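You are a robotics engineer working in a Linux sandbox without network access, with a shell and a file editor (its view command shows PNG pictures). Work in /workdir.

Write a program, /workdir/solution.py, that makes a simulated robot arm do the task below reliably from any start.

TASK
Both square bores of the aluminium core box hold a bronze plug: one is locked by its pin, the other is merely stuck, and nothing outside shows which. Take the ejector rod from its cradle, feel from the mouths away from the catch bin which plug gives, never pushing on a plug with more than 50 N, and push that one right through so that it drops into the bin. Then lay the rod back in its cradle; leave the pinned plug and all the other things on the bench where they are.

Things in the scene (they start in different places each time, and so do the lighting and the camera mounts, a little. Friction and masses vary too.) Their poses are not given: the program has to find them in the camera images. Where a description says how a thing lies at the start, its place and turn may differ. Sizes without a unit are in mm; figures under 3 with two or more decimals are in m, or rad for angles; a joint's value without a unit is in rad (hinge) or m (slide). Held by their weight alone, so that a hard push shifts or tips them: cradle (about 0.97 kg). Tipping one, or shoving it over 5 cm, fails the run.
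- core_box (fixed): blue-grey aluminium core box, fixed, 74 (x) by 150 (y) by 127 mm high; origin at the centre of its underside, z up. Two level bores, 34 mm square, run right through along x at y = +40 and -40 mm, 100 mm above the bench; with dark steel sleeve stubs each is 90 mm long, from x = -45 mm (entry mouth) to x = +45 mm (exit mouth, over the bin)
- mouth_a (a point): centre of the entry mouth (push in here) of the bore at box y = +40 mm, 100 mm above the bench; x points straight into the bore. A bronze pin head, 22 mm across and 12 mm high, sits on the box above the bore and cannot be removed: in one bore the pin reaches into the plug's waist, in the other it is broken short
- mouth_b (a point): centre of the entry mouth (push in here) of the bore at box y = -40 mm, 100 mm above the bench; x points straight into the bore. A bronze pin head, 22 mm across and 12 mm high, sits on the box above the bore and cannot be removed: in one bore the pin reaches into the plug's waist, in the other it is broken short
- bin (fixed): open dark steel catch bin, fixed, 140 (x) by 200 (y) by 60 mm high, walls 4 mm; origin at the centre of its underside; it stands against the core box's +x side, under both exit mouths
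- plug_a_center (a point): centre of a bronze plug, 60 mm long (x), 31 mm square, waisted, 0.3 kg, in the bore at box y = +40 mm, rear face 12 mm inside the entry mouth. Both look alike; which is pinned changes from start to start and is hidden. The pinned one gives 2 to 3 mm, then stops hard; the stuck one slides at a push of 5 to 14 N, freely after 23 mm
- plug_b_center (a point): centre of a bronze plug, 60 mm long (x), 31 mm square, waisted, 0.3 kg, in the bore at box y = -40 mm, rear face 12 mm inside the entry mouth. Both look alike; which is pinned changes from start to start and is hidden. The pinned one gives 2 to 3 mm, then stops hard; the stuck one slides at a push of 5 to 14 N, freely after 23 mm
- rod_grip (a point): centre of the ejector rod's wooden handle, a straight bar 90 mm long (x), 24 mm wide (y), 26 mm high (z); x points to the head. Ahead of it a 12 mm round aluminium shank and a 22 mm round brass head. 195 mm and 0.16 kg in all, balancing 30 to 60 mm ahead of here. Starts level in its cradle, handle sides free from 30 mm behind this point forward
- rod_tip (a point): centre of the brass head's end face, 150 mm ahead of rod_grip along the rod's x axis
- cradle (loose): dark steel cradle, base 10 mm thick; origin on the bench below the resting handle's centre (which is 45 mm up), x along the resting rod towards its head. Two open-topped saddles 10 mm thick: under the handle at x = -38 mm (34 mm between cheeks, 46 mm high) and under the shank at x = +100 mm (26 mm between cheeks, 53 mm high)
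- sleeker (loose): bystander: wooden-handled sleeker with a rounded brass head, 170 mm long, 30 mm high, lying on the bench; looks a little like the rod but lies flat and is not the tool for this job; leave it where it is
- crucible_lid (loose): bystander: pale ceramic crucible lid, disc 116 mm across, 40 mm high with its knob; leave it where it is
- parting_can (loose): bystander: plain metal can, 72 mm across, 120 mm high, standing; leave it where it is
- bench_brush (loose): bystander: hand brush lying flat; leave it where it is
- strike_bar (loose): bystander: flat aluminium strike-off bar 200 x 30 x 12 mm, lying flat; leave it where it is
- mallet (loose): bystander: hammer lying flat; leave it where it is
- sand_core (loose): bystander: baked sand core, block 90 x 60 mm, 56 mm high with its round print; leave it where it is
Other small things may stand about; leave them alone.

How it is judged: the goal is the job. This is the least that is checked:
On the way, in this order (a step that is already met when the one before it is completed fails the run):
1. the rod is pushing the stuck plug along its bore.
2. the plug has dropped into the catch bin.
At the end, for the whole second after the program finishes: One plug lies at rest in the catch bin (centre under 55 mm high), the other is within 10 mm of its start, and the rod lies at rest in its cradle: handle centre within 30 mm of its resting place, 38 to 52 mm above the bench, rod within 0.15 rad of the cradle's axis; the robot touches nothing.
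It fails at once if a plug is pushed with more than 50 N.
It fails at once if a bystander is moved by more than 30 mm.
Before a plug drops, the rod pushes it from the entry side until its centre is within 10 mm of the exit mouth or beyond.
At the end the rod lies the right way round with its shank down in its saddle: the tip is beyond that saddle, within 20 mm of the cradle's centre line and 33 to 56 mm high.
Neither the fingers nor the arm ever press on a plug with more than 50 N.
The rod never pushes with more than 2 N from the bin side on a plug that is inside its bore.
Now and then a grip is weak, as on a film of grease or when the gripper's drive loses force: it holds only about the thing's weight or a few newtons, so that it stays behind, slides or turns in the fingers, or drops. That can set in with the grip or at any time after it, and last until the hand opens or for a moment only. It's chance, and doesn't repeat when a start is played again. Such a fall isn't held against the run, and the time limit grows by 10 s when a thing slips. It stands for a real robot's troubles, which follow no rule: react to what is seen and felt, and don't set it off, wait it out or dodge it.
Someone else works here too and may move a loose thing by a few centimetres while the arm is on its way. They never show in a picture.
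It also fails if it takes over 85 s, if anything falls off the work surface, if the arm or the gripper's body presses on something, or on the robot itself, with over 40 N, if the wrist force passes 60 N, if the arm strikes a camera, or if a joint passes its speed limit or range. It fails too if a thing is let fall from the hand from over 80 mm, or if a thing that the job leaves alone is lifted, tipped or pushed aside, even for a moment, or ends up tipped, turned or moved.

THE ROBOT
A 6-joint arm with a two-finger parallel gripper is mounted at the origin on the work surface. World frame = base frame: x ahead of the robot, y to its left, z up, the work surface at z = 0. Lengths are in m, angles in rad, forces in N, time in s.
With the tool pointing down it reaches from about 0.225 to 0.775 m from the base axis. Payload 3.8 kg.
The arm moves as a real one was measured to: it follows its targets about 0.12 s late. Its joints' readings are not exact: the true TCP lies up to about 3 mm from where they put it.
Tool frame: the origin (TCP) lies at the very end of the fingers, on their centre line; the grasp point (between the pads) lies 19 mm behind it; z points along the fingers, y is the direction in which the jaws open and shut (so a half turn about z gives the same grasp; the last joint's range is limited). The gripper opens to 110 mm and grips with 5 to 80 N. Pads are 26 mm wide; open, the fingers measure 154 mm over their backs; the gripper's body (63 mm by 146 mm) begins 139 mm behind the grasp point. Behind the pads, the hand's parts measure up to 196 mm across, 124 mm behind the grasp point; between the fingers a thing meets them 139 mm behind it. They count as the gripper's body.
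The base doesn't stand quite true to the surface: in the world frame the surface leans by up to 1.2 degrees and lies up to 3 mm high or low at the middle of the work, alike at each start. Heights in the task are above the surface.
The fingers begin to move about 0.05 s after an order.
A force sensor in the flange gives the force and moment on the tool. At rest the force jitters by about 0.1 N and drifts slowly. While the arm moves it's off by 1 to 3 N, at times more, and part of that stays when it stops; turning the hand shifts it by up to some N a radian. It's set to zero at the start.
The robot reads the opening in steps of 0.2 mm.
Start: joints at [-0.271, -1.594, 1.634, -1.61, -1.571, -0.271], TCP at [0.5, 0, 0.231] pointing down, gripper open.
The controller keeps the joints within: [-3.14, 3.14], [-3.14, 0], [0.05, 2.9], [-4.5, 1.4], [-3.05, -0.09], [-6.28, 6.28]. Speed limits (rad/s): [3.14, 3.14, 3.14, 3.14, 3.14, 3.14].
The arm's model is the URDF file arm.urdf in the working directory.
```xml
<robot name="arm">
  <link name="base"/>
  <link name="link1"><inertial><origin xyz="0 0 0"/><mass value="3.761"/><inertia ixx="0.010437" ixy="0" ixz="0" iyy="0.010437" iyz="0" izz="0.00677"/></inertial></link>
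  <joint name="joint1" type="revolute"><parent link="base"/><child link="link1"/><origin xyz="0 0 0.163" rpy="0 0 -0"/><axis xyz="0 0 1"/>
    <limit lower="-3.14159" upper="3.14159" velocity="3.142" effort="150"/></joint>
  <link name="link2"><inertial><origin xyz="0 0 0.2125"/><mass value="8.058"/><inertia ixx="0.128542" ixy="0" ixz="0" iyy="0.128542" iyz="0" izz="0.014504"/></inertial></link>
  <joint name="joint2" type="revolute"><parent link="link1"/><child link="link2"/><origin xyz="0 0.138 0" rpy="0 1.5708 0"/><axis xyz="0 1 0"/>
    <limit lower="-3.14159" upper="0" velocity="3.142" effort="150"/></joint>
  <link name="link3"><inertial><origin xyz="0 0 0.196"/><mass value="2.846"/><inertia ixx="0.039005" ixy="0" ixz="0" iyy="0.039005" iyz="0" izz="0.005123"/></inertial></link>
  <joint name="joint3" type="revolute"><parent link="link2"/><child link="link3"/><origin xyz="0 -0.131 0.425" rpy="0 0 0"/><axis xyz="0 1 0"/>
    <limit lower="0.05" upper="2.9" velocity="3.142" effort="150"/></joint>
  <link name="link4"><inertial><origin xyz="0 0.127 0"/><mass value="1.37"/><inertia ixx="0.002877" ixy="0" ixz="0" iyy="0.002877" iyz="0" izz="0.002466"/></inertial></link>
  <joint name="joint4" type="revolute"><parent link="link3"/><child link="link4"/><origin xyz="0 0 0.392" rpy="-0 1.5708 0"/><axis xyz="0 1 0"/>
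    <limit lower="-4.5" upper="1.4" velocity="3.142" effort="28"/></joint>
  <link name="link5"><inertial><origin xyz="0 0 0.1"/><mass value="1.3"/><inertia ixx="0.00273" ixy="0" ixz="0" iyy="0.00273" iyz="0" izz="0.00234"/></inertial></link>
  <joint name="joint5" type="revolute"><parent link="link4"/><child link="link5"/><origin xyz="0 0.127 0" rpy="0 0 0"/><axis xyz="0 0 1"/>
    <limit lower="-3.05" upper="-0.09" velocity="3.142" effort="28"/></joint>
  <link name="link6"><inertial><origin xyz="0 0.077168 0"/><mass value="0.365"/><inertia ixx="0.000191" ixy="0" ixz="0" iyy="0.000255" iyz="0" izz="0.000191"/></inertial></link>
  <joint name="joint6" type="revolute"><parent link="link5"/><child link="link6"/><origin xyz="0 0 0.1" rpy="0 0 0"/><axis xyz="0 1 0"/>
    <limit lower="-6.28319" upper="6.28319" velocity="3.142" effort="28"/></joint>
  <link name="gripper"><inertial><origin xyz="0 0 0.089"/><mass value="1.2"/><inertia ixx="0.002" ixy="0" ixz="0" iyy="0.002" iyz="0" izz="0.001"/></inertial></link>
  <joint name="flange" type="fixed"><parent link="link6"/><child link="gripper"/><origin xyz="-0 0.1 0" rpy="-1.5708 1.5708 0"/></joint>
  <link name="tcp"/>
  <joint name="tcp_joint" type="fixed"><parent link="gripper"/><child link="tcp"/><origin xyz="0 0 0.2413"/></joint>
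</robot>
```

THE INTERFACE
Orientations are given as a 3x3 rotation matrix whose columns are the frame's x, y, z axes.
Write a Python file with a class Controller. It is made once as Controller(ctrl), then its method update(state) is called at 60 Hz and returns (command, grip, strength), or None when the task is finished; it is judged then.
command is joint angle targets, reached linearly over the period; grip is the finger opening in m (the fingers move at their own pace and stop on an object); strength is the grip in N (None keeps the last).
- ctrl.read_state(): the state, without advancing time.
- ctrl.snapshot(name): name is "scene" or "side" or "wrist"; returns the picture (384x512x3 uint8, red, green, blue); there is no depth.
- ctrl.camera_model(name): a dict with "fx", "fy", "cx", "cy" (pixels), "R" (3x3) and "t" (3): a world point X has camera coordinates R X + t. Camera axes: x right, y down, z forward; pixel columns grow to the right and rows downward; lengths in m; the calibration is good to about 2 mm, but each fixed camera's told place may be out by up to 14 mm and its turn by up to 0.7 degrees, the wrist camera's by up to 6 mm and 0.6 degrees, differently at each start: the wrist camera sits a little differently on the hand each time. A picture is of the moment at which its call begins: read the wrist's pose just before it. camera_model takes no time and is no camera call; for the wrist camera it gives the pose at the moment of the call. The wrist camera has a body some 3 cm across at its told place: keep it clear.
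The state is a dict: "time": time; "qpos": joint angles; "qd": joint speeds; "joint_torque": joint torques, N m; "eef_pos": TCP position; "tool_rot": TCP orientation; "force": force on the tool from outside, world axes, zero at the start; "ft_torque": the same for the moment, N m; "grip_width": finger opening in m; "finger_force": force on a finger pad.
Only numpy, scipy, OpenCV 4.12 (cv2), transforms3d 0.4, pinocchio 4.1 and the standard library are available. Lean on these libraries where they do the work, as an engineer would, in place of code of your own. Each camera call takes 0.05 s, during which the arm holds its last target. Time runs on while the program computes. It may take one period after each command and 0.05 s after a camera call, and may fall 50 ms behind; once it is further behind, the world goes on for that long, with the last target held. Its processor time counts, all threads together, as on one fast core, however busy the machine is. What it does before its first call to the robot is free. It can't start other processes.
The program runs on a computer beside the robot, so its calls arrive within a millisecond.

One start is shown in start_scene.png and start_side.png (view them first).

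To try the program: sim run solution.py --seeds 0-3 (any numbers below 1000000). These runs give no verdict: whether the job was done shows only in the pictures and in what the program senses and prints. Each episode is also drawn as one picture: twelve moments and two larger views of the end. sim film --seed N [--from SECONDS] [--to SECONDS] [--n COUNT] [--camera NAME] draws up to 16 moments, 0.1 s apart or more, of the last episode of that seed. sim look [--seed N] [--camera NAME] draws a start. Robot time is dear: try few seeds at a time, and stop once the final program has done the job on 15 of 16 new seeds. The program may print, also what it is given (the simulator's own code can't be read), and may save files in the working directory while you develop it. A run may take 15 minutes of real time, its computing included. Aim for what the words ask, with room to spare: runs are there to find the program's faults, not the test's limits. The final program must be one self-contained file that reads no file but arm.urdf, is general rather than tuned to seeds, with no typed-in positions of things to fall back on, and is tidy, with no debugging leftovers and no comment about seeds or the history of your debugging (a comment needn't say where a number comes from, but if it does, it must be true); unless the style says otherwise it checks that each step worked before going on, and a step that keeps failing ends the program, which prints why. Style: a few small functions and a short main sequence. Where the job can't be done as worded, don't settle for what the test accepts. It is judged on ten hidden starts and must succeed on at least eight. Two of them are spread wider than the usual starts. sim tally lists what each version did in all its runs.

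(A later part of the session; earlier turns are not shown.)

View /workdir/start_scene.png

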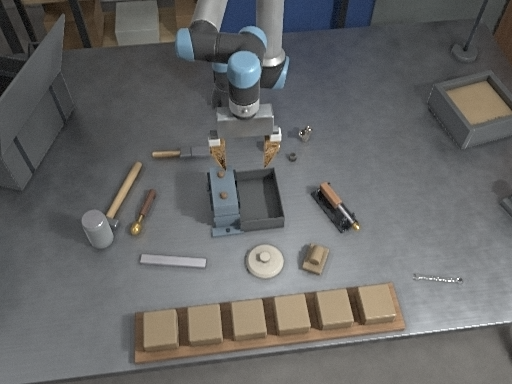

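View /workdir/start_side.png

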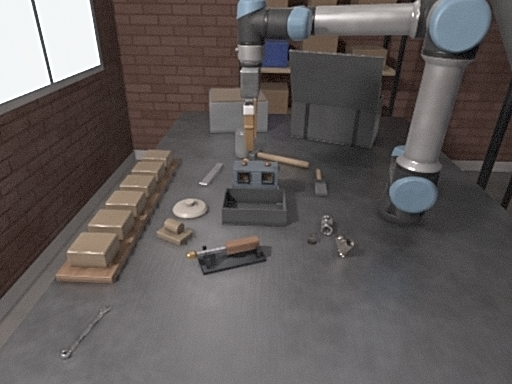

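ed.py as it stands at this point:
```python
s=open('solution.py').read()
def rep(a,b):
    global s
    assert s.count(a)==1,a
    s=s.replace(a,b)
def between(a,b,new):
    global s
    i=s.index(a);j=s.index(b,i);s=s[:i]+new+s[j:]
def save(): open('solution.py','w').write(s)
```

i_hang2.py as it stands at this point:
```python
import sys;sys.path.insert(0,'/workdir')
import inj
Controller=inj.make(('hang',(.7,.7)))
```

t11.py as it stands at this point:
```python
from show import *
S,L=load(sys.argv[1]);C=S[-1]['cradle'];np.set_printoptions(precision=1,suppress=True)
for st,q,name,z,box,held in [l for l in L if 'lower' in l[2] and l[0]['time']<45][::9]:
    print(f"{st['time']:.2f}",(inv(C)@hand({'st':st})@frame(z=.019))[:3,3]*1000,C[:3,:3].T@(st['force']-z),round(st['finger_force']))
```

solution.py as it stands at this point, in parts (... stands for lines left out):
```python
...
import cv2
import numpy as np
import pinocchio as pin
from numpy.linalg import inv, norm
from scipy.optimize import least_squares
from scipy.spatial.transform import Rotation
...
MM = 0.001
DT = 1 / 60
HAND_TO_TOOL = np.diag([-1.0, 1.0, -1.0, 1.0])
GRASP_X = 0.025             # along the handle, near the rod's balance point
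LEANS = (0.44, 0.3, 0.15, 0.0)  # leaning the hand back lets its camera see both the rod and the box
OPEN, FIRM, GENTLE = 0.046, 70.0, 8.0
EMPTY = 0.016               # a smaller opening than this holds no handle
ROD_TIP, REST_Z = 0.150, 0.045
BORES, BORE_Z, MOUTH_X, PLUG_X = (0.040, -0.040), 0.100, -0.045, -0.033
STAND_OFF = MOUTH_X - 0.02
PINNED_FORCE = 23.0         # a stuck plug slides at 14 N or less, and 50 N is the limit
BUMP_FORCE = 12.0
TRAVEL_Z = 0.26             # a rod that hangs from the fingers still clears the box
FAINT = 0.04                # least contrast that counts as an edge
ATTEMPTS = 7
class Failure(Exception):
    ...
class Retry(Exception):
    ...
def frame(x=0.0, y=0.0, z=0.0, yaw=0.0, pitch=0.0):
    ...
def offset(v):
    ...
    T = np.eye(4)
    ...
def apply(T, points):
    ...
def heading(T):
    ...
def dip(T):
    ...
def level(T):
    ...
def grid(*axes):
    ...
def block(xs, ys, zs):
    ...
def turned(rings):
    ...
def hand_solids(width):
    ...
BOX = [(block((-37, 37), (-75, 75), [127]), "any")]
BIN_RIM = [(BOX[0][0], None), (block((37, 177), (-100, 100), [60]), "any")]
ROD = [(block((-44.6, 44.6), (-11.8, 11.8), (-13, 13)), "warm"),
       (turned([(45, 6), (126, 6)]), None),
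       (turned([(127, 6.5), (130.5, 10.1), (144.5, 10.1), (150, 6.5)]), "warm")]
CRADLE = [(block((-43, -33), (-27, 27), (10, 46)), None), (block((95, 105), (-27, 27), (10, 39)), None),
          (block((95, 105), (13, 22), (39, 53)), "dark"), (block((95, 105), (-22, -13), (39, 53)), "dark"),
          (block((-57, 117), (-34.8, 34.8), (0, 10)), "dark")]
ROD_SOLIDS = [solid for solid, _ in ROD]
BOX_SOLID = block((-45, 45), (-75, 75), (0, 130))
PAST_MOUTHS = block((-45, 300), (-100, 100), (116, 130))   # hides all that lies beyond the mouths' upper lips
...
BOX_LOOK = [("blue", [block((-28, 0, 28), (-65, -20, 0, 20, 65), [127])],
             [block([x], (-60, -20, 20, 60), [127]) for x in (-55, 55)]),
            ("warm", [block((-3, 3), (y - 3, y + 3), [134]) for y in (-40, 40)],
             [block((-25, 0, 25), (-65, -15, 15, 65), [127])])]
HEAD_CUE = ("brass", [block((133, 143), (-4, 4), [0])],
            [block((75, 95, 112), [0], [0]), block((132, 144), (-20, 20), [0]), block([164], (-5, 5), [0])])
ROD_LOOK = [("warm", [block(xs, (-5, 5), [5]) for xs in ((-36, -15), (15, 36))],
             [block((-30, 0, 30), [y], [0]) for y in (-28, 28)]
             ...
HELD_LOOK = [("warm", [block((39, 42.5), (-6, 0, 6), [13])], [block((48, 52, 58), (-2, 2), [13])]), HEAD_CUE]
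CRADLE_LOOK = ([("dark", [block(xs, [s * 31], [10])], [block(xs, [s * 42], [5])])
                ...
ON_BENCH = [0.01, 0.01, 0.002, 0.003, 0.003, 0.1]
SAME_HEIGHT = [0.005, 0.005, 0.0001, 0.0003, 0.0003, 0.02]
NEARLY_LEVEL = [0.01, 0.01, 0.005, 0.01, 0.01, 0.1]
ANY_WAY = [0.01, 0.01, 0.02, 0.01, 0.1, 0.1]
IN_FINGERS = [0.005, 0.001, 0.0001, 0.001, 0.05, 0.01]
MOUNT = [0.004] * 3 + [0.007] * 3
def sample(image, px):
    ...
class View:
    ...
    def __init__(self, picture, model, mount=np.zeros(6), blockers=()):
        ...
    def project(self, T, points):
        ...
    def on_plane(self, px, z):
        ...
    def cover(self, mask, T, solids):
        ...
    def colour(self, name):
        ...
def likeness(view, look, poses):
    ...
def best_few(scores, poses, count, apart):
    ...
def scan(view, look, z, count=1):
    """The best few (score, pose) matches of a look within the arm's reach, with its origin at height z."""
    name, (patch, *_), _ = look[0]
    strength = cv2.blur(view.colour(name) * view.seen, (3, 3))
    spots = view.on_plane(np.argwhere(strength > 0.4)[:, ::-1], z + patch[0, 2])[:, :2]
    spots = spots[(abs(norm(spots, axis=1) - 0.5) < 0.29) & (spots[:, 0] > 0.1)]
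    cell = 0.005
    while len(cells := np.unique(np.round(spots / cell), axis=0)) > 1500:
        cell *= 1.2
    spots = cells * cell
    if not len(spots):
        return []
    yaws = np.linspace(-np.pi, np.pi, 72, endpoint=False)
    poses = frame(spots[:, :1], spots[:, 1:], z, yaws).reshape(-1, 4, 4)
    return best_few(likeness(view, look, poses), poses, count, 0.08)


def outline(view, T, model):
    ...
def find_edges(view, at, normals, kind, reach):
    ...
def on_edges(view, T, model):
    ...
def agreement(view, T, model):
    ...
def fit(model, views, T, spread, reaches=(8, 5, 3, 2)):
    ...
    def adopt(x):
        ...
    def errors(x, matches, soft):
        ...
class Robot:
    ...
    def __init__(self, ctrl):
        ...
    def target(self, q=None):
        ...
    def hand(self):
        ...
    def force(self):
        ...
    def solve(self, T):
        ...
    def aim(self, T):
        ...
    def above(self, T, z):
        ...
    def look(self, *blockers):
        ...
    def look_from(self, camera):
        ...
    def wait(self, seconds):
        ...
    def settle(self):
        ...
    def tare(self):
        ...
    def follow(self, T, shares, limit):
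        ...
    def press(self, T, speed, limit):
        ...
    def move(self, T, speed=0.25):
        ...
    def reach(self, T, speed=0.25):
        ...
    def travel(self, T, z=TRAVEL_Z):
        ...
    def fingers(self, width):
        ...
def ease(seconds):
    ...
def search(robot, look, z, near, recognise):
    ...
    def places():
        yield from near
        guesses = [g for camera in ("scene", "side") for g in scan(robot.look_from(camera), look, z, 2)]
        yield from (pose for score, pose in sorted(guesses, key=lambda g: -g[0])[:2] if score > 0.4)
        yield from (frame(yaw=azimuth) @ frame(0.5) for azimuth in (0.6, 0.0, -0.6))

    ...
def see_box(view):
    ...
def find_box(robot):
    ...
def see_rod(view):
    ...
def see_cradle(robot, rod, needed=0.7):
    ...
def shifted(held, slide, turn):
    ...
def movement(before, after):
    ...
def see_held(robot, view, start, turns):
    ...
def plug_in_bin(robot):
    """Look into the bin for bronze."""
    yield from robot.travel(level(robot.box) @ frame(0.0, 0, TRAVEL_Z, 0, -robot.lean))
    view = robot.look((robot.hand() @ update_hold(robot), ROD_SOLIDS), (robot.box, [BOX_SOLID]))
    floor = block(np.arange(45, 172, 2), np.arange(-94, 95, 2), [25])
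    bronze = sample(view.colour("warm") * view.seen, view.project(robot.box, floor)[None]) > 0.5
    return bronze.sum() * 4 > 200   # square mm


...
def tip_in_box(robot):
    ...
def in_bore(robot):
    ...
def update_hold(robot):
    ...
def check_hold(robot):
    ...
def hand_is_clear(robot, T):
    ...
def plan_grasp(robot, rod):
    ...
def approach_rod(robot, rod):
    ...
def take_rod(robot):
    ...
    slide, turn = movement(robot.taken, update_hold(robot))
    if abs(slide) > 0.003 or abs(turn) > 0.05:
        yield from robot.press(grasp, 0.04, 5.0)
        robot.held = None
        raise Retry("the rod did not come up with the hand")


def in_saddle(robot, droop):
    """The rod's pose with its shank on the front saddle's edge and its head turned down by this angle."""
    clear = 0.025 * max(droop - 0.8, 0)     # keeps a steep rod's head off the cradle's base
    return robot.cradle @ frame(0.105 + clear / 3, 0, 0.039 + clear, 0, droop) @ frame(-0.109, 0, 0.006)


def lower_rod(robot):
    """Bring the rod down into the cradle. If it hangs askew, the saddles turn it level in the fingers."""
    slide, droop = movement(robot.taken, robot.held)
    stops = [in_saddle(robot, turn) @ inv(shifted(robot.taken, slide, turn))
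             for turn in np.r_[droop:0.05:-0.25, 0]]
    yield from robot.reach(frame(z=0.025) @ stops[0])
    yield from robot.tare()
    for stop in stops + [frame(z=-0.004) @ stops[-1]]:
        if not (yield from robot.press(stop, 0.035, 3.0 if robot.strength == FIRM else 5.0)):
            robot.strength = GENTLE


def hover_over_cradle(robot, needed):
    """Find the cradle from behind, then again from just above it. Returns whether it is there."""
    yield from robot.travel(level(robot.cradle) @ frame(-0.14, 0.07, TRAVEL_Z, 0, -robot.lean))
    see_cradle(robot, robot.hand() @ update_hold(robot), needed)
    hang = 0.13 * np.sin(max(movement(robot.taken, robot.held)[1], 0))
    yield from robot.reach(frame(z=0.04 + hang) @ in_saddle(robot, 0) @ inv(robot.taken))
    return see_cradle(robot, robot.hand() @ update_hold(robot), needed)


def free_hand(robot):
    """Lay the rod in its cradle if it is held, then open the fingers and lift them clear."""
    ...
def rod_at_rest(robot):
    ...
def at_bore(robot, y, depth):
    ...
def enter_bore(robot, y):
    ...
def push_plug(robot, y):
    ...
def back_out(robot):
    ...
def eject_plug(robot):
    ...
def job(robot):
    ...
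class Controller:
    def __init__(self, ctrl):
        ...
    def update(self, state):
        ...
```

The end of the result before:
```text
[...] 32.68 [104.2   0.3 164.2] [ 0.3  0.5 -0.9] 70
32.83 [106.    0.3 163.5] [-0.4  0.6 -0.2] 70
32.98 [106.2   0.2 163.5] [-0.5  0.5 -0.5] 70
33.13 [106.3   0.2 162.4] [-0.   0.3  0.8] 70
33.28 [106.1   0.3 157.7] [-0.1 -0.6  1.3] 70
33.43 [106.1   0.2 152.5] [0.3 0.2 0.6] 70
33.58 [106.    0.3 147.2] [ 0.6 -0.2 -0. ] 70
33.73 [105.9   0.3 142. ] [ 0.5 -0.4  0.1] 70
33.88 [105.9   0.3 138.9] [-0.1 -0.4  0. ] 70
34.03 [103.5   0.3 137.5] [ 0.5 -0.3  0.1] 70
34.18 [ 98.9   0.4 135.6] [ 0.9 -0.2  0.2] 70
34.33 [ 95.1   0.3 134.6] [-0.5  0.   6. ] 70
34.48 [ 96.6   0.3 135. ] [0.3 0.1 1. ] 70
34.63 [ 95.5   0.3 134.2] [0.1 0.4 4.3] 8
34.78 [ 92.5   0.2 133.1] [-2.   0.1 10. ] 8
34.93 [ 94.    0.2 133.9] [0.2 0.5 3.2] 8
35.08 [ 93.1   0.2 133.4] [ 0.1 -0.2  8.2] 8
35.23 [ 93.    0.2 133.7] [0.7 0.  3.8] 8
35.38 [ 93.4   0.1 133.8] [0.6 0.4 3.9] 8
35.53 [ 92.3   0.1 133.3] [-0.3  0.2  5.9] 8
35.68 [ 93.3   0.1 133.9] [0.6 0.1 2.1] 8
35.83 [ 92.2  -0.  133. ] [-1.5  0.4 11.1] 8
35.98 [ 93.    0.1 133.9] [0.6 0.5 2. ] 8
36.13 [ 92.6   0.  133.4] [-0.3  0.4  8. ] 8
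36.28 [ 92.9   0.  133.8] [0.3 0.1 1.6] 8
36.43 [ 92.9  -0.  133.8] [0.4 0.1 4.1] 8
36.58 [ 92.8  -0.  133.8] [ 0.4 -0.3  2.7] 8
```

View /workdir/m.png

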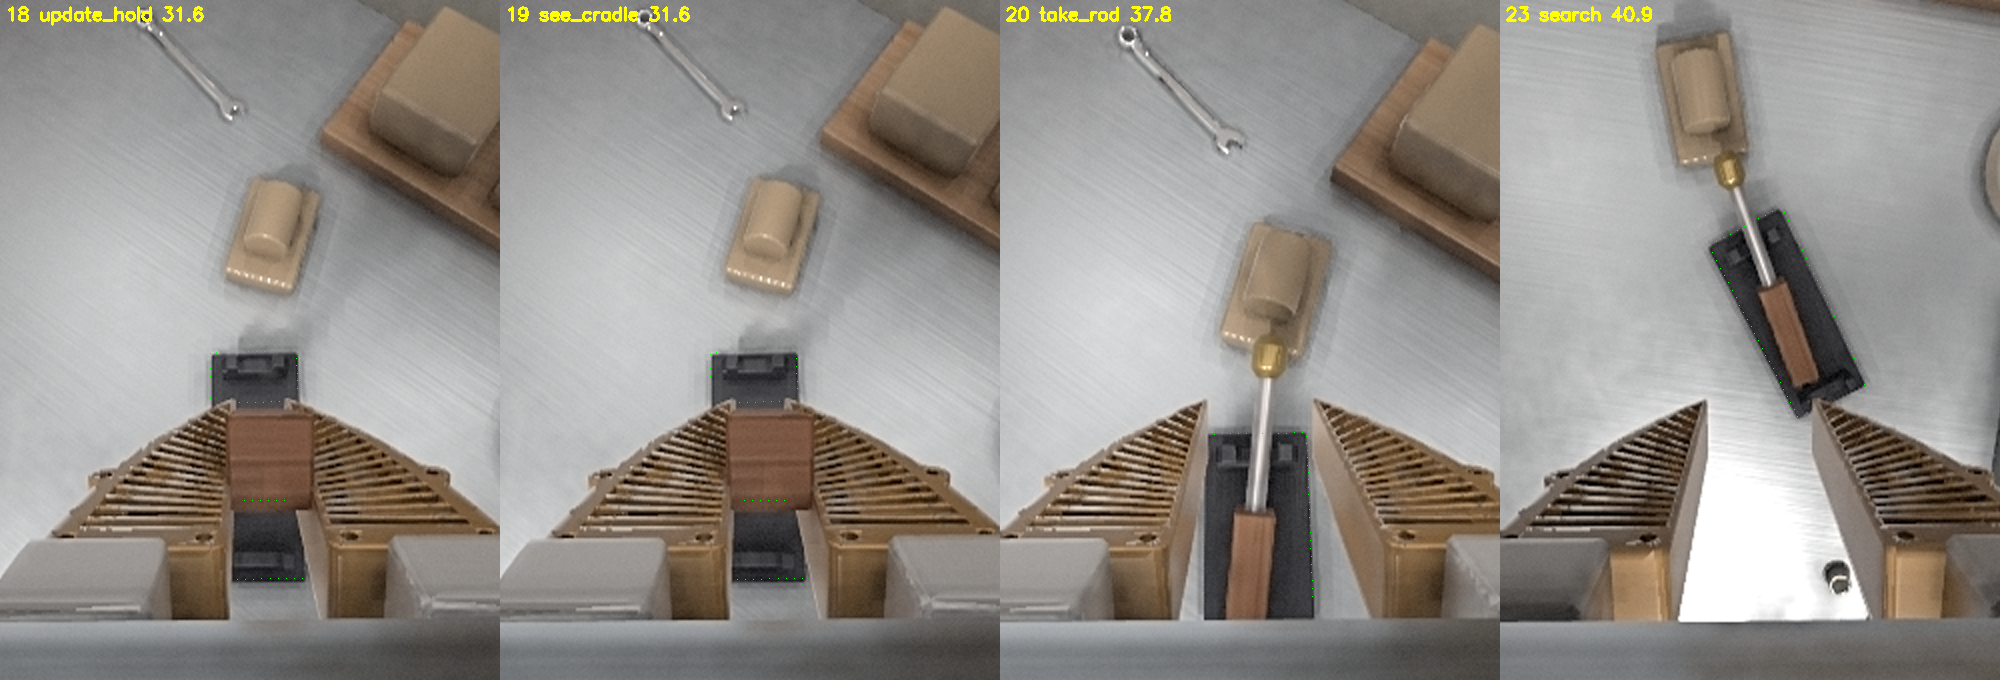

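```bash
cd /workdir; python - <<'E'
from ed import *
between("def in_saddle(","def hover_over_cradle",'''def in_saddle(robot, droop):
    """The rod's pose with its shank on the front saddle's far edge and its head turned down by this angle."""
    overhang = 0.024 / max(np.sin(droop), 0.585)    # less for a steep rod, to keep its head off the base
    return robot.cradle @ frame(0.105, 0, 0.039, 0, droop) @ frame(overhang - ROD_TIP, 0, 0.006)


def lower_rod(robot):
    """Bring the rod down into the cradle. If it hangs askew, the saddles turn it level in the fingers."""
    slide, droop = movement(robot.taken, robot.held)
    turns = np.r_[droop:0.05:-0.25, 0]
    stops = [in_saddle(robot, turn) @ inv(shifted(robot.taken, slide, turn)) for turn in turns]
    stops[0] = frame(*(robot.cradle[:3, 0] * 0.035 * max(droop - 0.8, 0))) @ stops[0]
    yield from robot.reach(frame(z=0.025) @ stops[0])
    yield from robot.tare()
    lift = 0.0
    for turn, stop in zip(turns, stops):
        for _ in range(3):
            if (yield from robot.press(frame(z=lift * np.sin(turn)) @ stop, 0.04, 4.0)):
                break
            robot.strength, lift = GENTLE, lift + 0.006
    yield from robot.press(frame(z=-0.004) @ robot.target(), 0.02, 3.0)


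''')
save()
E
sim run i_hang2.py --seeds 103,107 | grep -v drawn; python t11.py 63836;  grep approach_rod:fit data/r_63836.txt data/r_24513.txt | cut -c1-110
```

```text
seed 103: ran (71.69 s, 2.76 s of it while the program computed)
  peaks (forces smoothed over 0.04 s; joint_speed as a share of its limit): {'wrist_N': 8.51, 'joint_speed': 0.73}
  printed:
    hang (np.float64(-0.0005221033877110316), np.float64(0.6788061651456597))
    hang (np.float64(-2.0903898294178968e-19), np.float64(1.45))
    trying again: the rod slid -0 mm and turned 1.45 rad in the fingers
    done: a plug is in the bin and the rod is in its cradle
    r_24513 mount [  2.5   3.1   0.4  -1.5   1.6 -14.4] box [ 504.  -135.5    0.8  100.3   -0.1   -0.6] lean 0.44 weak [17.6, 17.8, 18.0, 18.1, 18.3, 18.5, 18.6, 18.8]
seed 107: ran (75.26 s, 3.12 s of it while the program computed)
  peaks (forces smoothed over 0.04 s; joint_speed as a share of its limit): {'wrist_N': 7.74, 'joint_speed': 0.73}
  printed:
    hang (np.float64(2.2350790913814135e-18), np.float64(0.6999999999999998))
    hang (np.float64(7.045109359046576e-18), np.float64(1.45))
    trying again: the rod slid 0 mm and turned 1.45 rad in the fingers
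    trying again: the rod did not come up with the hand
    done: a plug is in the bin and the rod is in its cradle
    r_63836 mount [  1.1   1.7  -0.7   7.3  -2.5 -15.8] box [ 529.7 -109.4   -0.2   97.2   -0.3   -0.6] lean 0.44 weak [17.2, 17.3, 17.5, 17.7, 17.8, 18.0, 18.2, 18.3]
2 run
31.39 [ 33.    1.3 213.6] [0.3 0.3 0.1] 70
31.82 [ 33.9   1.2 213.3] [-0.9 -0.   0.3] 70
31.98 [ 45.8   1.  207.7] [-2.5  0.   1.5] 70
32.12 [ 75.2   0.5 193.1] [-0.6 -1.4  0.1] 70
32.27 [108.3   0.2 175.9] [ 1.8 -0.1 -0.9] 70
32.42 [126.6   0.3 165.9] [ 1.3  0.2 -0.5] 70
32.58 [130.2   0.3 164.3] [ 0.1 -0.1  0.3] 70
32.73 [130.6   0.3 164.3] [ 0.2  0.1 -0.1] 70
32.88 [130.7   0.2 163.5] [-0.1  0.   0.5] 70
33.02 [130.6   0.2 158.3] [ 0.5 -0.1 -0.2] 70
33.17 [130.6   0.2 152.4] [0.1 0.2 0.4] 70
33.33 [130.6   0.3 146.5] [0.  0.2 0.3] 70
33.48 [130.5   0.4 140.9] [ 0.2  0.7 -0.1] 70
33.62 [129.8   0.3 139.3] [0.8 0.3 0. ] 70
33.77 [125.    0.3 138.6] [ 0.3 -0.  -0.2] 70
33.92 [119.2   0.3 137.9] [-0.3 -0.2 -0.3] 70
34.08 [113.2   0.3 137.1] [0.7 0.1 0.1] 70
34.23 [107.3   0.3 136.4] [0.5 0.6 0.3] 70
34.38 [102.6   0.3 135.8] [-0.7  0.5 -0.3] 70
34.52 [104.6   0.2 135.9] [ 0.1 -0.2 -0.5] 8
34.67 [102.3   0.2 136.1] [-0.2  0.3 -0.2] 8
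34.83 [ 97.1   0.2 137. ] [ 2.  -0.6 -0.2] 8
34.98 [ 91.4   0.2 137.9] [ 2.1 -0.2 -0.1] 8
35.12 [ 85.8   0.2 138.8] [ 2.2 -0.6 -0.6] 8
35.27 [ 83.7   0.2 138.8] [2.3 0.  0.5] 8
35.42 [ 79.9   0.2 136.3] [ 1.9  0.4 -0.2] 8
35.58 [ 75.2   0.2 133.1] [ 1.5 -0.   1.2] 8
35.73 [ 70.4   0.2 129.7] [ 2.3 -0.1  0.8] 8
35.88 [ 65.7   0.1 126.5] [ 2.  -0.5  1. ] 8
36.02 [ 63.8   0.1 125.1] [2.5 0.3 2.1] 8
36.17 [ 61.5   0.1 121.5] [ 1.8 -0.1  1.2] 8
36.33 [ 58.5   0.1 116.5] [2.2 0.2 2. ] 8
36.48 [ 55.5   0.1 111.4] [ 2.6 -0.5  1.6] 8
36.62 [ 52.4   0.1 106.3] [ 1.4 -1.   1.1] 8
36.77 [ 51.1   0.1 104.1] [ 1.9 -0.1  2.8] 8
36.92 [ 49.3   0.1 100.2] [2.3 0.6 1.8] 8
37.08 [46.7  0.  95. ] [1.6 0.8 2.1] 8
37.23 [44.1  0.1 89.5] [ 1.3 -0.1  2.5] 8
37.38 [41.9 -0.  84.8] [ 1.  -0.2  2.6] 8
37.52 [41.1  0.  82.9] [0.4 0.7 2.8] 8
37.67 [39.1  0.1 78. ] [ 0.6 -0.2  2.2] 8
37.83 [37.   0.  72.5] [1.2 0.4 3. ] 8
37.98 [34.8  0.1 67. ] [0.8 0.  2.7] 8
38.12 [33.3  0.  63.3] [1.6 0.1 2.3] 8
38.27 [32.8  0.  60.4] [-0.1  0.1  3. ] 8
38.42 [31.8  0.  54.7] [-0.1  0.7  3.2] 8
38.58 [30.9  0.  48.9] [ 0.6 -0.1  2.3] 8
38.73 [30.8 -0.1 46.8] [ 0.2 -0.2  3.4] 8
38.88 [30.7 -0.  47.5] [0.4 0.2 1. ] 8
39.02 [30.8 -0.2 46.5] [-1.5  0.2  8.9] 8
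39.17 [30.8 -0.1 47.4] [ 0.4 -0.3  1. ] 8
39.33 [30.7 -0.1 46.4] [-1.8  0.4 10. ] 8
39.48 [30.9 -0.1 47.2] [0.4 0.  1. ] 8
39.62 [30.9 -0.1 47. ] [-0.7  0.1  1.6] 8
39.77 [31.1 -0.2 47.1] [0.1 0.5 1.6] 8
data/r_63836.txt:10.13 #8 approach_rod:fit [533.  260.9  42.4  36.8  -0.4  -0. ] [1.0]
data/r_63836.txt:11.00 #9 approach_rod:fit [533.  261.   42.7  36.8  -0.2  -0. ] [1.0, 1.0]
data/r_63836.txt:11.97 #10 approach_rod:fit [533.  261.   42.7  36.8  -0.3  -0.1] [1.0, 1.0, 1.0]
data/r_63836.txt:41.83 #21 approach_rod:fit [531.7 258.8  43.1  36.8  -0.1  -0.1] [1.0]
data/r_63836.txt:42.69 #22 approach_rod:fit [531.6 258.8  43.5  36.8  -0.1  -0.1] [1.0, 1.0]
data/r_63836.txt:43.67 #23 approach_rod:fit [531.6 258.8  43.1  36.8  -0.3  -0.2] [1.0, 1.0, 1.0]
data/r_63836.txt:47.50 #27 approach_rod:fit [531.9 258.7  42.2  36.4  -0.2  -0.1] [0.96]
data/r_63836.txt:48.37 #28 approach_rod:fit [531.9 258.7  42.6  36.4  -0.5  -0.2] [1.0, 1.0]
data/r_63836.txt:49.35 #29 approach_rod:fit [531.9 258.7  42.5  36.4  -0.6  -0.2] [1.0, 1.0, 0.94]
data/r_24513.txt:10.38 #8 approach_rod:fit [401.3 362.7  43.8  24.    0.1  -0.1] [1.0]
data/r_24513.txt:11.23 #9 approach_rod:fit [401.3 362.6  43.4  24.   -0.2  -0.1] [1.0, 1.0]
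data/r_24513.txt:12.23 #10 approach_rod:fit [401.4 362.6  43.7  24.   -0.2  -0. ] [1.0, 1.0, 1.0]
data/r_24513.txt:42.98 #21 approach_rod:fit [398.4 361.5  44.2  23.8   0.8  -0. ] [0.96]
data/r_24513.txt:43.85 #22 approach_rod:fit [398.4 361.4  43.4  23.8  -0.   -0. ] [1.0, 1.0]
data/r_24513.txt:44.87 #23 approach_rod:fit [398.6 361.4  43.9  23.7  -0.2   0.1] [1.0, 1.0, 1.0]
```

```bash
cd /workdir; python - <<'E'
from ed import *
rep("view = robot.look((robot.hand() @ update_hold(robot), ROD_SOLIDS), (robot.box","view = robot.look((robot.hand() @ robot.held, ROD_SOLIDS), (robot.box")
rep('''    yield from robot.travel(level(robot.cradle) @ frame(-0.14, 0.07, TRAVEL_Z, 0, -robot.lean))
''','''    stands = level(robot.cradle) @ frame(-0.14, (-0.07, 0.07), TRAVEL_Z, 0, -robot.lean)
    yield from robot.travel(min(stands, key=lambda T: abs(norm(T[:2, 3]) - MID_REACH)))
''')
rep("FAINT =","MID_REACH = 0.5\nFAINT =")
rep("axis=1) - 0.5) < 0.29","axis=1) - MID_REACH) < 0.29")
rep("@ frame(0.5) for","@ frame(MID_REACH) for")
save()
E
cat > t12.py <<'E'
from solution import *
class C:
    def read_state(s): return dict(qpos=np.array([-0.271,-1.594,1.634,-1.61,-1.571,-0.271]))
r=Robot(C());r.q=r.solve(frame(.5,0,.25,1.5));ok=lambda T:r.solve(T) is not None
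for x in (.42,.55,.62,.66,.69,.72):
  for y in (-.2,-.12,0,.12):
    o=[]
    for h in (65,80,95,105,115):
        box=frame(x,y,0,np.radians(h));st=[box@frame(STAND_OFF-ROD_TIP,b,.21) for b in BORES]
        lean=next((a for a in LEANS if all(ok(T@frame(pitch=-a)) for T in st)),0.)
        r.box=box;r.held=inv(frame(GRASP_X,pitch=-lean)@frame(z=-.019))
        T=dict(s1=box@frame(-.04-.27*lean,0,.18,0,-lean),s2=box@frame(-.04,0,.21),bin=box@frame(0,0,TRAVEL_Z,0,-lean),a=at_bore(r,.04,STAND_OFF),b=at_bore(r,-.04,STAND_OFF),e=at_bore(r,-.04,.044))
        o.append(f"{lean:.2f} z{r.above(T['b'],.26)[2,3]:.2f} r{norm(T['b'][:2,3]):.2f} {','.join(k for k in T if not ok(T[k])):14}")
    print(x,y,*o,sep='|')
bad=[]
for x in (.28,.35,.45,.58):
  for y in (.2,.35,.52):
    for h in (0,20,45,70,95):
        c=frame(x,y,0,np.radians(h));S=c@frame(-.14,(-.07,.07),.26,0,-.44);T=min(S,key=lambda T:abs(norm(T[:2,3])-.5));g=c@frame(.025,0,.045,0,-.44)@frame(z=-.019)
        if not(ok(T) and ok(g) and ok(frame(z=.11)@g)):bad.append((x,y,h,ok(T),ok(g)))
print(bad)
E
python t12.py; sed -n '/^# -.* the robot/,$p' solution.py
```

```text
0.42|-0.2|0.44 z0.26 r0.54               |0.44 z0.26 r0.58               |0.44 z0.26 r0.61               |0.44 z0.26 r0.62               |0.44 z0.26 r0.64               
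0.42|-0.12|0.44 z0.26 r0.48               |0.44 z0.26 r0.53               |0.44 z0.26 r0.56               |0.44 z0.26 r0.58               |0.44 z0.26 r0.60               
0.42|0|0.44 z0.26 r0.42               |0.44 z0.26 r0.47               |0.44 z0.26 r0.51               |0.44 z0.26 r0.53               |0.44 z0.26 r0.55               
0.42|0.12|0.44 z0.26 r0.38               |0.44 z0.26 r0.43               |0.44 z0.26 r0.48               |0.44 z0.26 r0.51               |0.44 z0.26 r0.53               
0.55|-0.2|0.44 z0.26 r0.64               |0.44 z0.26 r0.68               |0.30 z0.26 r0.72               |0.15 z0.26 r0.74               |0.00 z0.26 r0.76               
0.55|-0.12|0.44 z0.26 r0.59               |0.44 z0.26 r0.64               |0.44 z0.26 r0.67               |0.30 z0.26 r0.70               |0.15 z0.26 r0.72               
0.55|0|0.44 z0.26 r0.54               |0.44 z0.26 r0.59               |0.44 z0.26 r0.63               |0.44 z0.26 r0.66               |0.44 z0.26 r0.68               
0.55|0.12|0.44 z0.26 r0.51               |0.44 z0.26 r0.56               |0.44 z0.26 r0.61               |0.44 z0.26 r0.64               |0.44 z0.26 r0.66               
0.62|-0.2|0.44 z0.26 r0.69               |0.30 z0.26 r0.74               |0.00 z0.26 r0.78               |0.00 z0.24 r0.80               |0.00 z0.21 r0.82               
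0.62|-0.12|0.44 z0.26 r0.65               |0.44 z0.26 r0.70               |0.30 z0.24 r0.74               |0.15 z0.24 r0.76               |0.00 z0.26 r0.79               
0.62|0|0.44 z0.26 r0.61               |0.44 z0.26 r0.65               |0.44 z0.26 r0.70               |0.30 z0.26 r0.73               |0.15 z0.26 r0.75               
0.62|0.12|0.44 z0.26 r0.58               |0.44 z0.26 r0.63               |0.44 z0.26 r0.68               |0.44 z0.26 r0.71               |0.30 z0.26 r0.73               
0.66|-0.2|0.44 z0.26 r0.73               |0.15 z0.24 r0.77               |0.00 z0.21 r0.81               |0.00 z0.17 r0.84               |0.00 z0.14 r0.85               
0.66|-0.12|0.44 z0.26 r0.69               |0.44 z0.26 r0.73               |0.15 z0.23 r0.78               |0.00 z0.23 r0.80               |0.00 z0.20 r0.82               
0.66|0|0.44 z0.26 r0.65               |0.44 z0.26 r0.69               |0.44 z0.25 r0.74               |0.15 z0.24 r0.77               |0.00 z0.26 r0.79               
0.66|0.12|0.44 z0.26 r0.62               |0.44 z0.26 r0.67               |0.44 z0.26 r0.72               |0.30 z0.26 r0.75               |0.15 z0.23 r0.78               
0.69|-0.2|0.44 z0.26 r0.75               |0.00 z0.24 r0.80               |0.00 z0.17 r0.84               |0.00 z0.11 r0.86               |0.00 z0.08 r0.88 b             
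0.69|-0.12|0.44 z0.26 r0.72               |0.30 z0.24 r0.76               |0.00 z0.23 r0.81               |0.00 z0.18 r0.83               |0.00 z0.14 r0.85               
0.69|0|0.44 z0.26 r0.67               |0.44 z0.26 r0.72               |0.30 z0.23 r0.77               |0.00 z0.24 r0.80               |0.00 z0.20 r0.82               
0.69|0.12|0.44 z0.26 r0.65               |0.44 z0.26 r0.70               |0.44 z0.26 r0.75               |0.15 z0.24 r0.78               |0.00 z0.23 r0.81               
0.72|-0.2|0.44 z0.25 r0.78               |0.00 z0.20 r0.83               |0.00 z0.11 r0.87               |0.00 z0.08 r0.89 b             |0.00 z0.08 r0.91 b             
0.72|-0.12|0.44 z0.26 r0.74               |0.15 z0.23 r0.79               |0.00 z0.18 r0.83               |0.00 z0.12 r0.86               |0.00 z0.08 r0.88 b             
0.72|0|0.44 z0.26 r0.70               |0.44 z0.26 r0.75               |0.00 z0.24 r0.80               |0.00 z0.20 r0.83               |0.00 z0.14 r0.85               
0.72|0.12|0.44 z0.26 r0.68               |0.44 z0.26 r0.73               |0.30 z0.24 r0.78               |0.00 z0.23 r0.81               |0.00 z0.17 r0.84               
[]
# ---------------------------------------------------------------- the robot

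class Robot:
    """Motion and sensing, and what is known of the scene so far."""

    def __init__(self, ctrl):
        self.model = pin.buildModelFromUrdf("arm.urdf")
        self.data, self.tcp = self.model.createData(), self.model.getFrameId("tcp")
        self.ctrl, self.state = ctrl, ctrl.read_state()
        self.q, self.grip, self.strength = np.array(self.state["qpos"]), 0.11, FIRM
        self.mount, self.zero = np.zeros(6), np.zeros(3)
        self.box = self.cradle = None
        self.held = self.taken = None   # the rod's pose in the hand frame: now, and when it was taken
        self.lean, self.bores, self.ejected = LEANS[0], list(BORES), False

    def target(self, q=None):
        pin.framesForwardKinematics(self.model, self.data, self.q if q is None else q)
        return self.data.oMf[self.tcp].homogeneous @ HAND_TO_TOOL

    def hand(self):
        return self.target(np.array(self.state["qpos"]))

    def force(self):
        return self.state["force"] - self.zero

    def solve(self, T):
        """Joint angles for a hand pose, or None if it is out of reach."""
        q = self.q.copy()
        for _ in range(40):
            now = self.target(q)
            error = np.r_[T[:3, 3] - now[:3, 3], pin.log3(T[:3, :3] @ now[:3, :3].T)]
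            if norm(error) < 1e-6:
                return q if 0.25 < q[2] < 2.8 and -2.9 < q[4] < -0.25 else None
            J = pin.computeFrameJacobian(self.model, self.data, q, self.tcp, pin.LOCAL_WORLD_ALIGNED)
            step = np.linalg.lstsq(J, error)[0]
            q += step * min(1, 0.3 / abs(step).max())

    def aim(self, T):
        if (q := self.solve(T)) is None:
            raise Failure(f"the arm cannot reach {T[:3, 3].round(3)}")
        self.q = q

    def above(self, T, z):
        """T raised to height z, or as near to that as the arm reaches."""
        for lift in np.arange(z - T[2, 3], 0, -0.015):
            if self.solve(frame(z=lift) @ T) is not None:
                return frame(z=lift) @ T
        return T

    def look(self, *blockers):
        self.state = self.ctrl.read_state()
        model, fingers = self.ctrl.camera_model("wrist"), (self.hand(), hand_solids(self.state["grip_width"]))
        return View(self.ctrl.snapshot("wrist"), model, self.mount, [fingers, *blockers])

    def look_from(self, camera):
        return View(self.ctrl.snapshot(camera), self.ctrl.camera_model(camera))

    def wait(self, seconds):
        for _ in range(round(seconds / DT)):
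            yield

    def settle(self):
        for _ in range(60):
            yield
            if abs(self.state["qpos"] - self.q).max() < 4e-4:
                break

    def tare(self):
        readings = []
        for _ in range(6):
            yield
            readings.append(self.state["force"])
        self.zero = np.mean(readings, 0)

    def follow(self, T, shares, limit):
        """Go straight to T by these shares of the way; if a force over the limit opposes, ease off instead."""
        start = self.target()
        way, turn = T[:3, 3] - start[:3, 3], pin.log3(start[:3, :3].T @ T[:3, :3])
        direction = way / (norm(way) + 1e-9)
        for u in shares:
            if -self.force() @ direction > limit:
                self.aim(frame(*(-0.001 * direction)) @ self.hand())
                yield from self.wait(0.2)
                return False
            self.aim(frame(*(u * way)) @ start @ offset(np.r_[0, 0, 0, u * turn]))
            yield
        return True

    def press(self, T, speed, limit):
        """Feel the way to T at a steady speed. Returns whether it got there."""
        steps = int(norm(T[:3, 3] - self.target()[:3, 3]) / speed / DT) + 2
        return self.follow(T, np.r_[np.linspace(0, 1, steps)[1:], np.ones(8)], limit)

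    def move(self, T, speed=0.25):
        """Smooth straight move through free space, at no more than this mean speed."""
        change = inv(self.target()) @ T
        size = max(norm(change[:3, 3]), 0.2 * norm(pin.log3(change[:3, :3])))
        if not (yield from self.follow(T, ease(max(size / speed, 2.2 * np.sqrt(size))), BUMP_FORCE)):
            raise Retry("something was in the way")

    def reach(self, T, speed=0.25):
        yield from self.move(T, speed)
        yield from self.settle()

    def travel(self, T, z=TRAVEL_Z):
        """Rise to height z, cross in joint space and come to rest above T."""
        yield from self.move(self.above(self.target(), z))
        start, origin = self.q, self.target()[:3, 3]
        self.aim(self.above(T, z))
        end, distance = self.q, norm(self.target()[:3, 3] - origin)
        end[5] = (end[5] + 4.5) % (2 * np.pi) - 4.5
        for u in ease(max(abs(end - start).max() / 1.25, 2.5 * np.sqrt(distance))):
            self.q = start + u * (end - start)
            yield
        yield from self.settle()
        self.zero = self.state["force"]

    def fingers(self, width):
        self.grip, self.strength = width, FIRM
        yield from self.wait(0.15)
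        for _ in range(20):
            before = self.state["grip_width"]
            yield from self.wait(0.1)
            if abs(self.state["grip_width"] - before) < 0.0003:
                break


def ease(seconds):
    u = np.linspace(0, 1, int(seconds / DT) + 2)[1:]
    return u ** 3 * (10 - 15 * u + 6 * u * u)


# ---------------------------------------------------------------- finding things

def search(robot, look, z, near, recognise):
    """Look down with the wrist at likely places, then across the bench, until a view is recognised."""
    def places():
        yield from near
        guesses = [g for camera in ("scene", "side") for g in scan(robot.look_from(camera), look, z, 2)]
        yield from (pose for score, pose in sorted(guesses, key=lambda g: -g[0])[:2] if score > 0.4)
        yield from (frame(yaw=azimuth) @ frame(MID_REACH) for azimuth in (0.6, 0.0, -0.6))

    for place in places():
        inward = min(1, 0.62 / norm(place[:2, 3]))
        yield from robot.travel(frame(*(inward * place[:2, 3]), TRAVEL_Z, heading(place)))
        view = robot.look()
        if (pose := recognise(view)) is not None:
            return view, pose
    return None, None


def see_box(view):
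    """The box's pose in a wrist view, turned so that the bin lies on its +x side, or None."""
    for _, guess in scan(view, BOX_LOOK, 0.0, 2):
        box = fit(BOX, [view], guess, ON_BENCH)
        if agreement(view, box, BOX) > 0.7:
            return max(box, box @ frame(yaw=np.pi), key=lambda T: agreement(
                view, fit(BIN_RIM, [view], T, [0.002] * 3 + [0.005] * 3), BIN_RIM))


def find_box(robot):
    """Locate the box from three wrist views, which also calibrate the camera's mount."""
    near = [frame(pose[0, 3] - 0.03, pose[1, 3]) for _, pose in scan(robot.look(), BOX_LOOK, 0.0)]
    view, box = yield from search(robot, BOX_LOOK, 0.0, near, see_box)
    if box is None:
        raise Failure("the core box was not found")
    stands = [box @ frame(STAND_OFF - ROD_TIP, y, 0.21) for y in BORES]
    robot.lean = next((a for a in LEANS if all(robot.solve(T @ frame(pitch=-a)) is not None for T in stands)), 0.0)
    views = [view]
    for stand in (frame(-0.04 - 0.27 * robot.lean, 0, 0.18, 0, -robot.lean), frame(-0.04, 0, 0.21)):
        yield from robot.travel(level(box) @ stand, 0.18)
        views.append(robot.look())
    robot.box = fit(BOX, views, box, NEARLY_LEVEL + MOUNT, (12, 8, 5, 3, 2))
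    robot.mount = view.mount
    if min(agreement(view, robot.box, BOX) for view in views) < 0.6:
        raise Failure("the views of the core box do not agree")


def see_rod(view):
    """The rod's pose in a wrist view, or None: in the cradle, on the bench or on top of something."""
    for z in (REST_Z, 0.013, 0.08, 0.14):
        for _, guess in scan(view, ROD_LOOK, z):
            rod = fit(ROD, [view], guess, ANY_WAY, (8, 8, 5, 3, 2))
            in_sight = sample(view.seen, view.project(rod, block((-15, 10, 35, 90, 138), [0], [0]))[None]).all()
            likely = likeness(view, ROD_LOOK, rod[None]) > 0.55 and rod[2, 3] > -0.01
            if in_sight and likely and agreement(view, rod, ROD) > 0.6:
                return rod


def see_cradle(robot, rod, needed=0.7):
    """Look for the cradle near its last place, past the rod. Returns whether it was found."""
    view = robot.look((rod, ROD_SOLIDS))
    shifts = np.arange(-0.072, 0.073, 0.004)
    x, y, yaw = grid(shifts, shifts, np.arange(-0.6, 0.61, 0.05))
    poses = robot.cradle @ frame(x, y, 0, yaw)
    starts = [robot.cradle] + [T for _, T in best_few(likeness(view, CRADLE_LOOK, poses), poses, 2, 0.03)]
    candidates = [fit(CRADLE, [view], start, SAME_HEIGHT) for start in starts]
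    for _ in range(2):      # the long sides say little about the place along them, so try many
        poses = np.vstack([T @ frame(np.arange(-0.039, 0.04, 0.003)) for T in candidates])
        best = max(poses, key=lambda T: sum((c.clip(0, 0.6) - 0.15).sum() for c in on_edges(view, T, CRADLE)))
        cradle = fit(CRADLE, [view], best, SAME_HEIGHT, (3, 2))
        candidates = [cradle]
    if found := agreement(view, cradle, CRADLE) > needed:
        robot.cradle = cradle
    return found


def shifted(held, slide, turn):
    """The rod's pose after it has slid forward through the pads and its head has turned down."""
    return held @ frame(GRASP_X, pitch=turn) @ frame(slide - GRASP_X)


def movement(before, after):
    """The slide and the turn between two poses of the rod in the hand."""
    change = inv(before @ frame(GRASP_X)) @ after @ frame(GRASP_X)
    return change[:3, 3] @ change[:3, 0], dip(change)


def see_held(robot, view, start, turns):
    """The rod's pose in the hand, searched for among slides and these turns from a starting pose."""
    if robot.state["grip_width"] < EMPTY:
        raise Retry("the rod left the fingers")
    slide, turn = grid(np.arange(-0.03, 0.04, 0.0015), turns)
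    poses = robot.hand() @ shifted(start, slide, turn)
    scores = likeness(view, HELD_LOOK, poses) - 0.1 * abs(turn) - abs(slide)
    return inv(robot.hand()) @ fit(ROD, [view], poses[scores.argmax()], IN_FINGERS, (5, 3, 2))


def plug_in_bin(robot):
    """Look into the bin for bronze."""
    yield from robot.travel(level(robot.box) @ frame(0.0, 0, TRAVEL_Z, 0, -robot.lean))
    view = robot.look((robot.hand() @ robot.held, ROD_SOLIDS), (robot.box, [BOX_SOLID]))
    floor = block(np.arange(45, 172, 2), np.arange(-94, 95, 2), [25])
    bronze = sample(view.colour("warm") * view.seen, view.project(robot.box, floor)[None]) > 0.5
    return bronze.sum() * 4 > 200   # square mm


# ---------------------------------------------------------------- holding the rod

def tip_in_box(robot):
    return (inv(robot.box) @ robot.hand() @ robot.held @ frame(ROD_TIP))[:3, 3]


def in_bore(robot):
    x, y, z = tip_in_box(robot)
    return MOUTH_X - 0.01 < x < 0.06 and abs(y) < 0.06 and abs(z - BORE_Z) < 0.02


def update_hold(robot):
    """Measure the rod's pose in the hand, and adopt it if it has changed by more than noise."""
    view = robot.look()
    seen = see_held(robot, view, robot.taken, np.arange(-0.3, 1.3, 0.02))
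    rod = robot.hand() @ seen
    if likeness(view, [HEAD_CUE], rod[None]) < 0.5 and agreement(view, rod, ROD[1:]) < 0.6:
        seen = shifted(robot.taken, 0, 1.45)    # no head in sight: it hangs straight down behind the handle
    slide, turn = movement(robot.held, seen)
    if abs(slide) > 0.0015 or abs(turn) > 0.02:
        robot.held = seen
    return robot.held


def check_hold(robot):
    """Raise Retry if the rod has moved too far in the fingers to work with."""
    if in_bore(robot):  # the head is either held level by the bore or hangs well below it
        seen = see_held(robot, robot.look((robot.box, [PAST_MOUTHS])), robot.held, np.r_[0, 0.35:1.5:0.03])
        slide, turn = movement(robot.held, seen)
    else:
        slide, turn = movement(robot.taken, update_hold(robot))
    if abs(slide) > 0.004 + 0.004 * (not in_bore(robot)) or abs(turn) > 0.2:
        raise Retry(f"the rod slid {slide / MM:.0f} mm and turned {turn:.2f} rad in the fingers")


def hand_is_clear(robot, T):
    """Whether the open hand at T stays off the box and the bin's walls."""
    solids, shares = hand_solids(OPEN), np.linspace(0, 1, 12)[:, None, None, None]
    points = np.vstack([(s[:, None] * shares + s[None] * (1 - shares)).reshape(-1, 3) for s in solids])
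    x, y, z = apply(inv(robot.box) @ T, points).T / MM
    from_wall = abs(np.maximum(abs(x - 107) - 68, abs(y) - 98))
    return not np.any((abs(x) < 42) & (abs(y) < 75) & (z < 127) | (from_wall < 2) & (z < 60))


def plan_grasp(robot, rod):
    """Hand pose for the handle: deep in the cradle, and with the fingertips elsewhere."""
    cradled = robot.cradle is None or abs(rod[2, 3] - REST_Z - robot.cradle[2, 3]) < 0.008 and abs(dip(rod)) < 0.1
    axis = frame(*rod[:3, 3], heading(rod), dip(rod))
    for x, lean in [(x, a) for x in (GRASP_X, 0.01) for a in LEANS if a <= robot.lean]:
        depth = 0.019 if cradled else (0.011 - 0.013 * np.sin(lean)) / np.cos(lean)
        grasp = axis @ frame(x, pitch=-lean) @ frame(z=-depth)
        if hand_is_clear(robot, grasp) and robot.solve(frame(z=0.11) @ grasp) is not None:
            return grasp
    raise Failure("the rod lies where the hand cannot get at it")


def approach_rod(robot, rod):
    """Lower the open fingers around the handle, looking on the way. Returns the rod's pose."""
    grasp, views = plan_grasp(robot, rod), []
    change = inv(robot.target()) @ grasp
    if norm(grasp[:2, 3] - robot.target()[:2, 3]) > 0.08 or abs(heading(change)) > 0.6:
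        yield from robot.travel(grasp)
    for height, speed in ((0.11, 0.25), (0.05, 0.25), (0.0, 0.07)):
        yield from robot.reach(frame(z=height) @ plan_grasp(robot, rod), speed)
        views.append(robot.look())
        rod = fit(ROD, views, rod, ANY_WAY)
        if min(agreement(view, rod, ROD) for view in views) < 0.5:
            raise Retry("the rod is no longer where it was seen")
    return rod


def take_rod(robot):
    """Find the rod, grip it, and make sure that it comes up with the hand."""
    rod = see_rod(robot.look())
    if rod is None:
        _, rod = yield from search(robot, ROD_LOOK, REST_Z, [], see_rod)
    if rod is None:
        raise Failure("the rod was not found")
    rod = yield from approach_rod(robot, rod)
    if robot.taken is None:
        robot.cradle = rod @ frame(z=-REST_Z)
    yield from robot.fingers(0.0)
    grasp = robot.target()
    robot.held = robot.taken = inv(robot.hand()) @ fit(ROD, [robot.look()], rod, IN_FINGERS)
    yield from robot.reach(frame(z=0.025) @ grasp, 0.05)
    slide, turn = movement(robot.taken, update_hold(robot))
    if abs(slide) > 0.003 or abs(turn) > 0.05:
        yield from robot.press(grasp, 0.04, 5.0)
        robot.held = None
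        raise Retry("the rod did not come up with the hand")


def in_saddle(robot, droop):
    """The rod's pose with its shank on the front saddle's far edge and its head turned down by this angle."""
    overhang = 0.024 / max(np.sin(droop), 0.585)    # less for a steep rod, to keep its head off the base
    return robot.cradle @ frame(0.105, 0, 0.039, 0, droop) @ frame(overhang - ROD_TIP, 0, 0.006)


def lower_rod(robot):
    """Bring the rod down into the cradle. If it hangs askew, the saddles turn it level in the fingers."""
    slide, droop = movement(robot.taken, robot.held)
    turns = np.r_[droop:0.05:-0.25, 0]
    stops = [in_saddle(robot, turn) @ inv(shifted(robot.taken, slide, turn)) for turn in turns]
    stops[0] = frame(*(robot.cradle[:3, 0] * 0.035 * max(droop - 0.8, 0))) @ stops[0]
    yield from robot.reach(frame(z=0.025) @ stops[0])
    yield from robot.tare()
    lift = 0.0
    for turn, stop in zip(turns, stops):
        for _ in range(3):
            if (yield from robot.press(frame(z=lift * np.sin(turn)) @ stop, 0.04, 4.0)):
                break
            robot.strength, lift = GENTLE, lift + 0.006
    yield from robot.press(frame(z=-0.004) @ robot.target(), 0.02, 3.0)


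def hover_over_cradle(robot, needed):
    """Find the cradle from behind, then again from just above it. Returns whether it is there."""
    stands = level(robot.cradle) @ frame(-0.14, (-0.07, 0.07), TRAVEL_Z, 0, -robot.lean)
    yield from robot.travel(min(stands, key=lambda T: abs(norm(T[:2, 3]) - MID_REACH)))
    see_cradle(robot, robot.hand() @ update_hold(robot), needed)
    hang = 0.13 * np.sin(max(movement(robot.taken, robot.held)[1], 0))
    yield from robot.reach(frame(z=0.04 + hang) @ in_saddle(robot, 0) @ inv(robot.taken))
    return see_cradle(robot, robot.hand() @ update_hold(robot), needed)


def free_hand(robot):
    """Lay the rod in its cradle if it is held, then open the fingers and lift them clear."""
    if robot.held is not None and robot.state["grip_width"] > EMPTY:
        yield from back_out(robot)
        for needed in (0.75, 0.6, 0.4):
            if (yield from hover_over_cradle(robot, needed)):
                break
        else:
            raise Failure("the cradle was not found")
        yield from lower_rod(robot)
    robot.held = None
    yield from robot.fingers(OPEN)
    yield from robot.reach(robot.above(robot.target(), 0.14))


def rod_at_rest(robot):
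    """Whether the rod is seen to lie in both saddles."""
    rod = see_rod(robot.look())
    if rod is None:
        return False
    see_cradle(robot, rod)
    handle, tip = apply(inv(robot.cradle) @ rod, block((0, 150), [0], [-45])) / MM
    return -22 < handle[0] < 10 and np.all(abs(np.r_[handle[1:], tip[1:]]) < (8, 10, 14, 16))


# ---------------------------------------------------------------- the job

def at_bore(robot, y, depth):
    """Hand pose that puts the rod's tip on a bore's axis, at this x of the box."""
    return robot.box @ frame(depth - ROD_TIP, y, BORE_Z) @ inv(robot.held)


def enter_bore(robot, y):
    """Line the rod up with a mouth by sight and put its head in, just short of the plug."""
    yield from robot.reach(at_bore(robot, y, STAND_OFF))
    check_hold(robot)
    view = robot.look((robot.hand() @ robot.held, ROD_SOLIDS))
    box = fit(BOX, [view], robot.box, SAME_HEIGHT[:5] + [0.002], (5, 3, 2))
    if agreement(view, box, BOX) > 0.7:
        robot.box = box
    yield from robot.reach(at_bore(robot, y, MOUTH_X - 0.008))
    yield from robot.tare()
    if not (yield from robot.press(at_bore(robot, y, PLUG_X - 0.004), 0.015, 6.0)):
        raise Retry("the rod did not enter the mouth")


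def push_plug(robot, y):
    """Push in stages, making sure after each that the rod has not slid. Returns whether the plug gave."""
    for depth, speed in ((-0.028, 0.008), (-0.019, 0.008), (-0.009, 0.015), (0.015, 0.03), (0.044, 0.03)):
        moved = yield from robot.press(at_bore(robot, y, depth), speed, PINNED_FORCE)
        check_hold(robot)
        if not moved and tip_in_box(robot)[0] > PLUG_X + 0.012:
            raise Retry("the plug jammed on its way")
        if not moved:
            return False
    return True


def back_out(robot):
    if in_bore(robot):
        way = robot.box[:3, 0] * (STAND_OFF - tip_in_box(robot)[0])
        yield from robot.reach(frame(*way) @ robot.target(), 0.1)


def eject_plug(robot):
    """Try the bores in turn until a plug lies in the bin."""
    yield from robot.travel(at_bore(robot, robot.bores[0], STAND_OFF))
    check_hold(robot)
    for y in list(robot.bores):
        yield from enter_bore(robot, y)
        gave = yield from push_plug(robot, y)
        yield from back_out(robot)
        if gave:
            robot.ejected = yield from plug_in_bin(robot)
            if not robot.ejected:
                raise Retry("no plug was seen in the bin")
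            return
        robot.bores.reverse()
    raise Retry("neither plug gave")


def job(robot):
    yield from find_box(robot)
    for _ in range(ATTEMPTS):
        try:
            yield from free_hand(robot)
            if robot.ejected and rod_at_rest(robot):
                print("done: a plug is in the bin and the rod is in its cradle")
                return
            yield from take_rod(robot)
            if not robot.ejected:
                yield from eject_plug(robot)
        except Retry as reason:
            print("trying again:", reason)
    raise Failure(f"no success in {ATTEMPTS} attempts")


class Controller:
    def __init__(self, ctrl):
        self.robot = Robot(ctrl)
        self.steps = job(self.robot)

    def update(self, state):
        self.robot.state = state
        try:
            next(self.steps)
        except StopIteration:
            return None
        except (Failure, Retry) as reason:
            print("stopped:", reason)
            return None
        return self.robot.q, self.robot.grip, self.robot.strength
```

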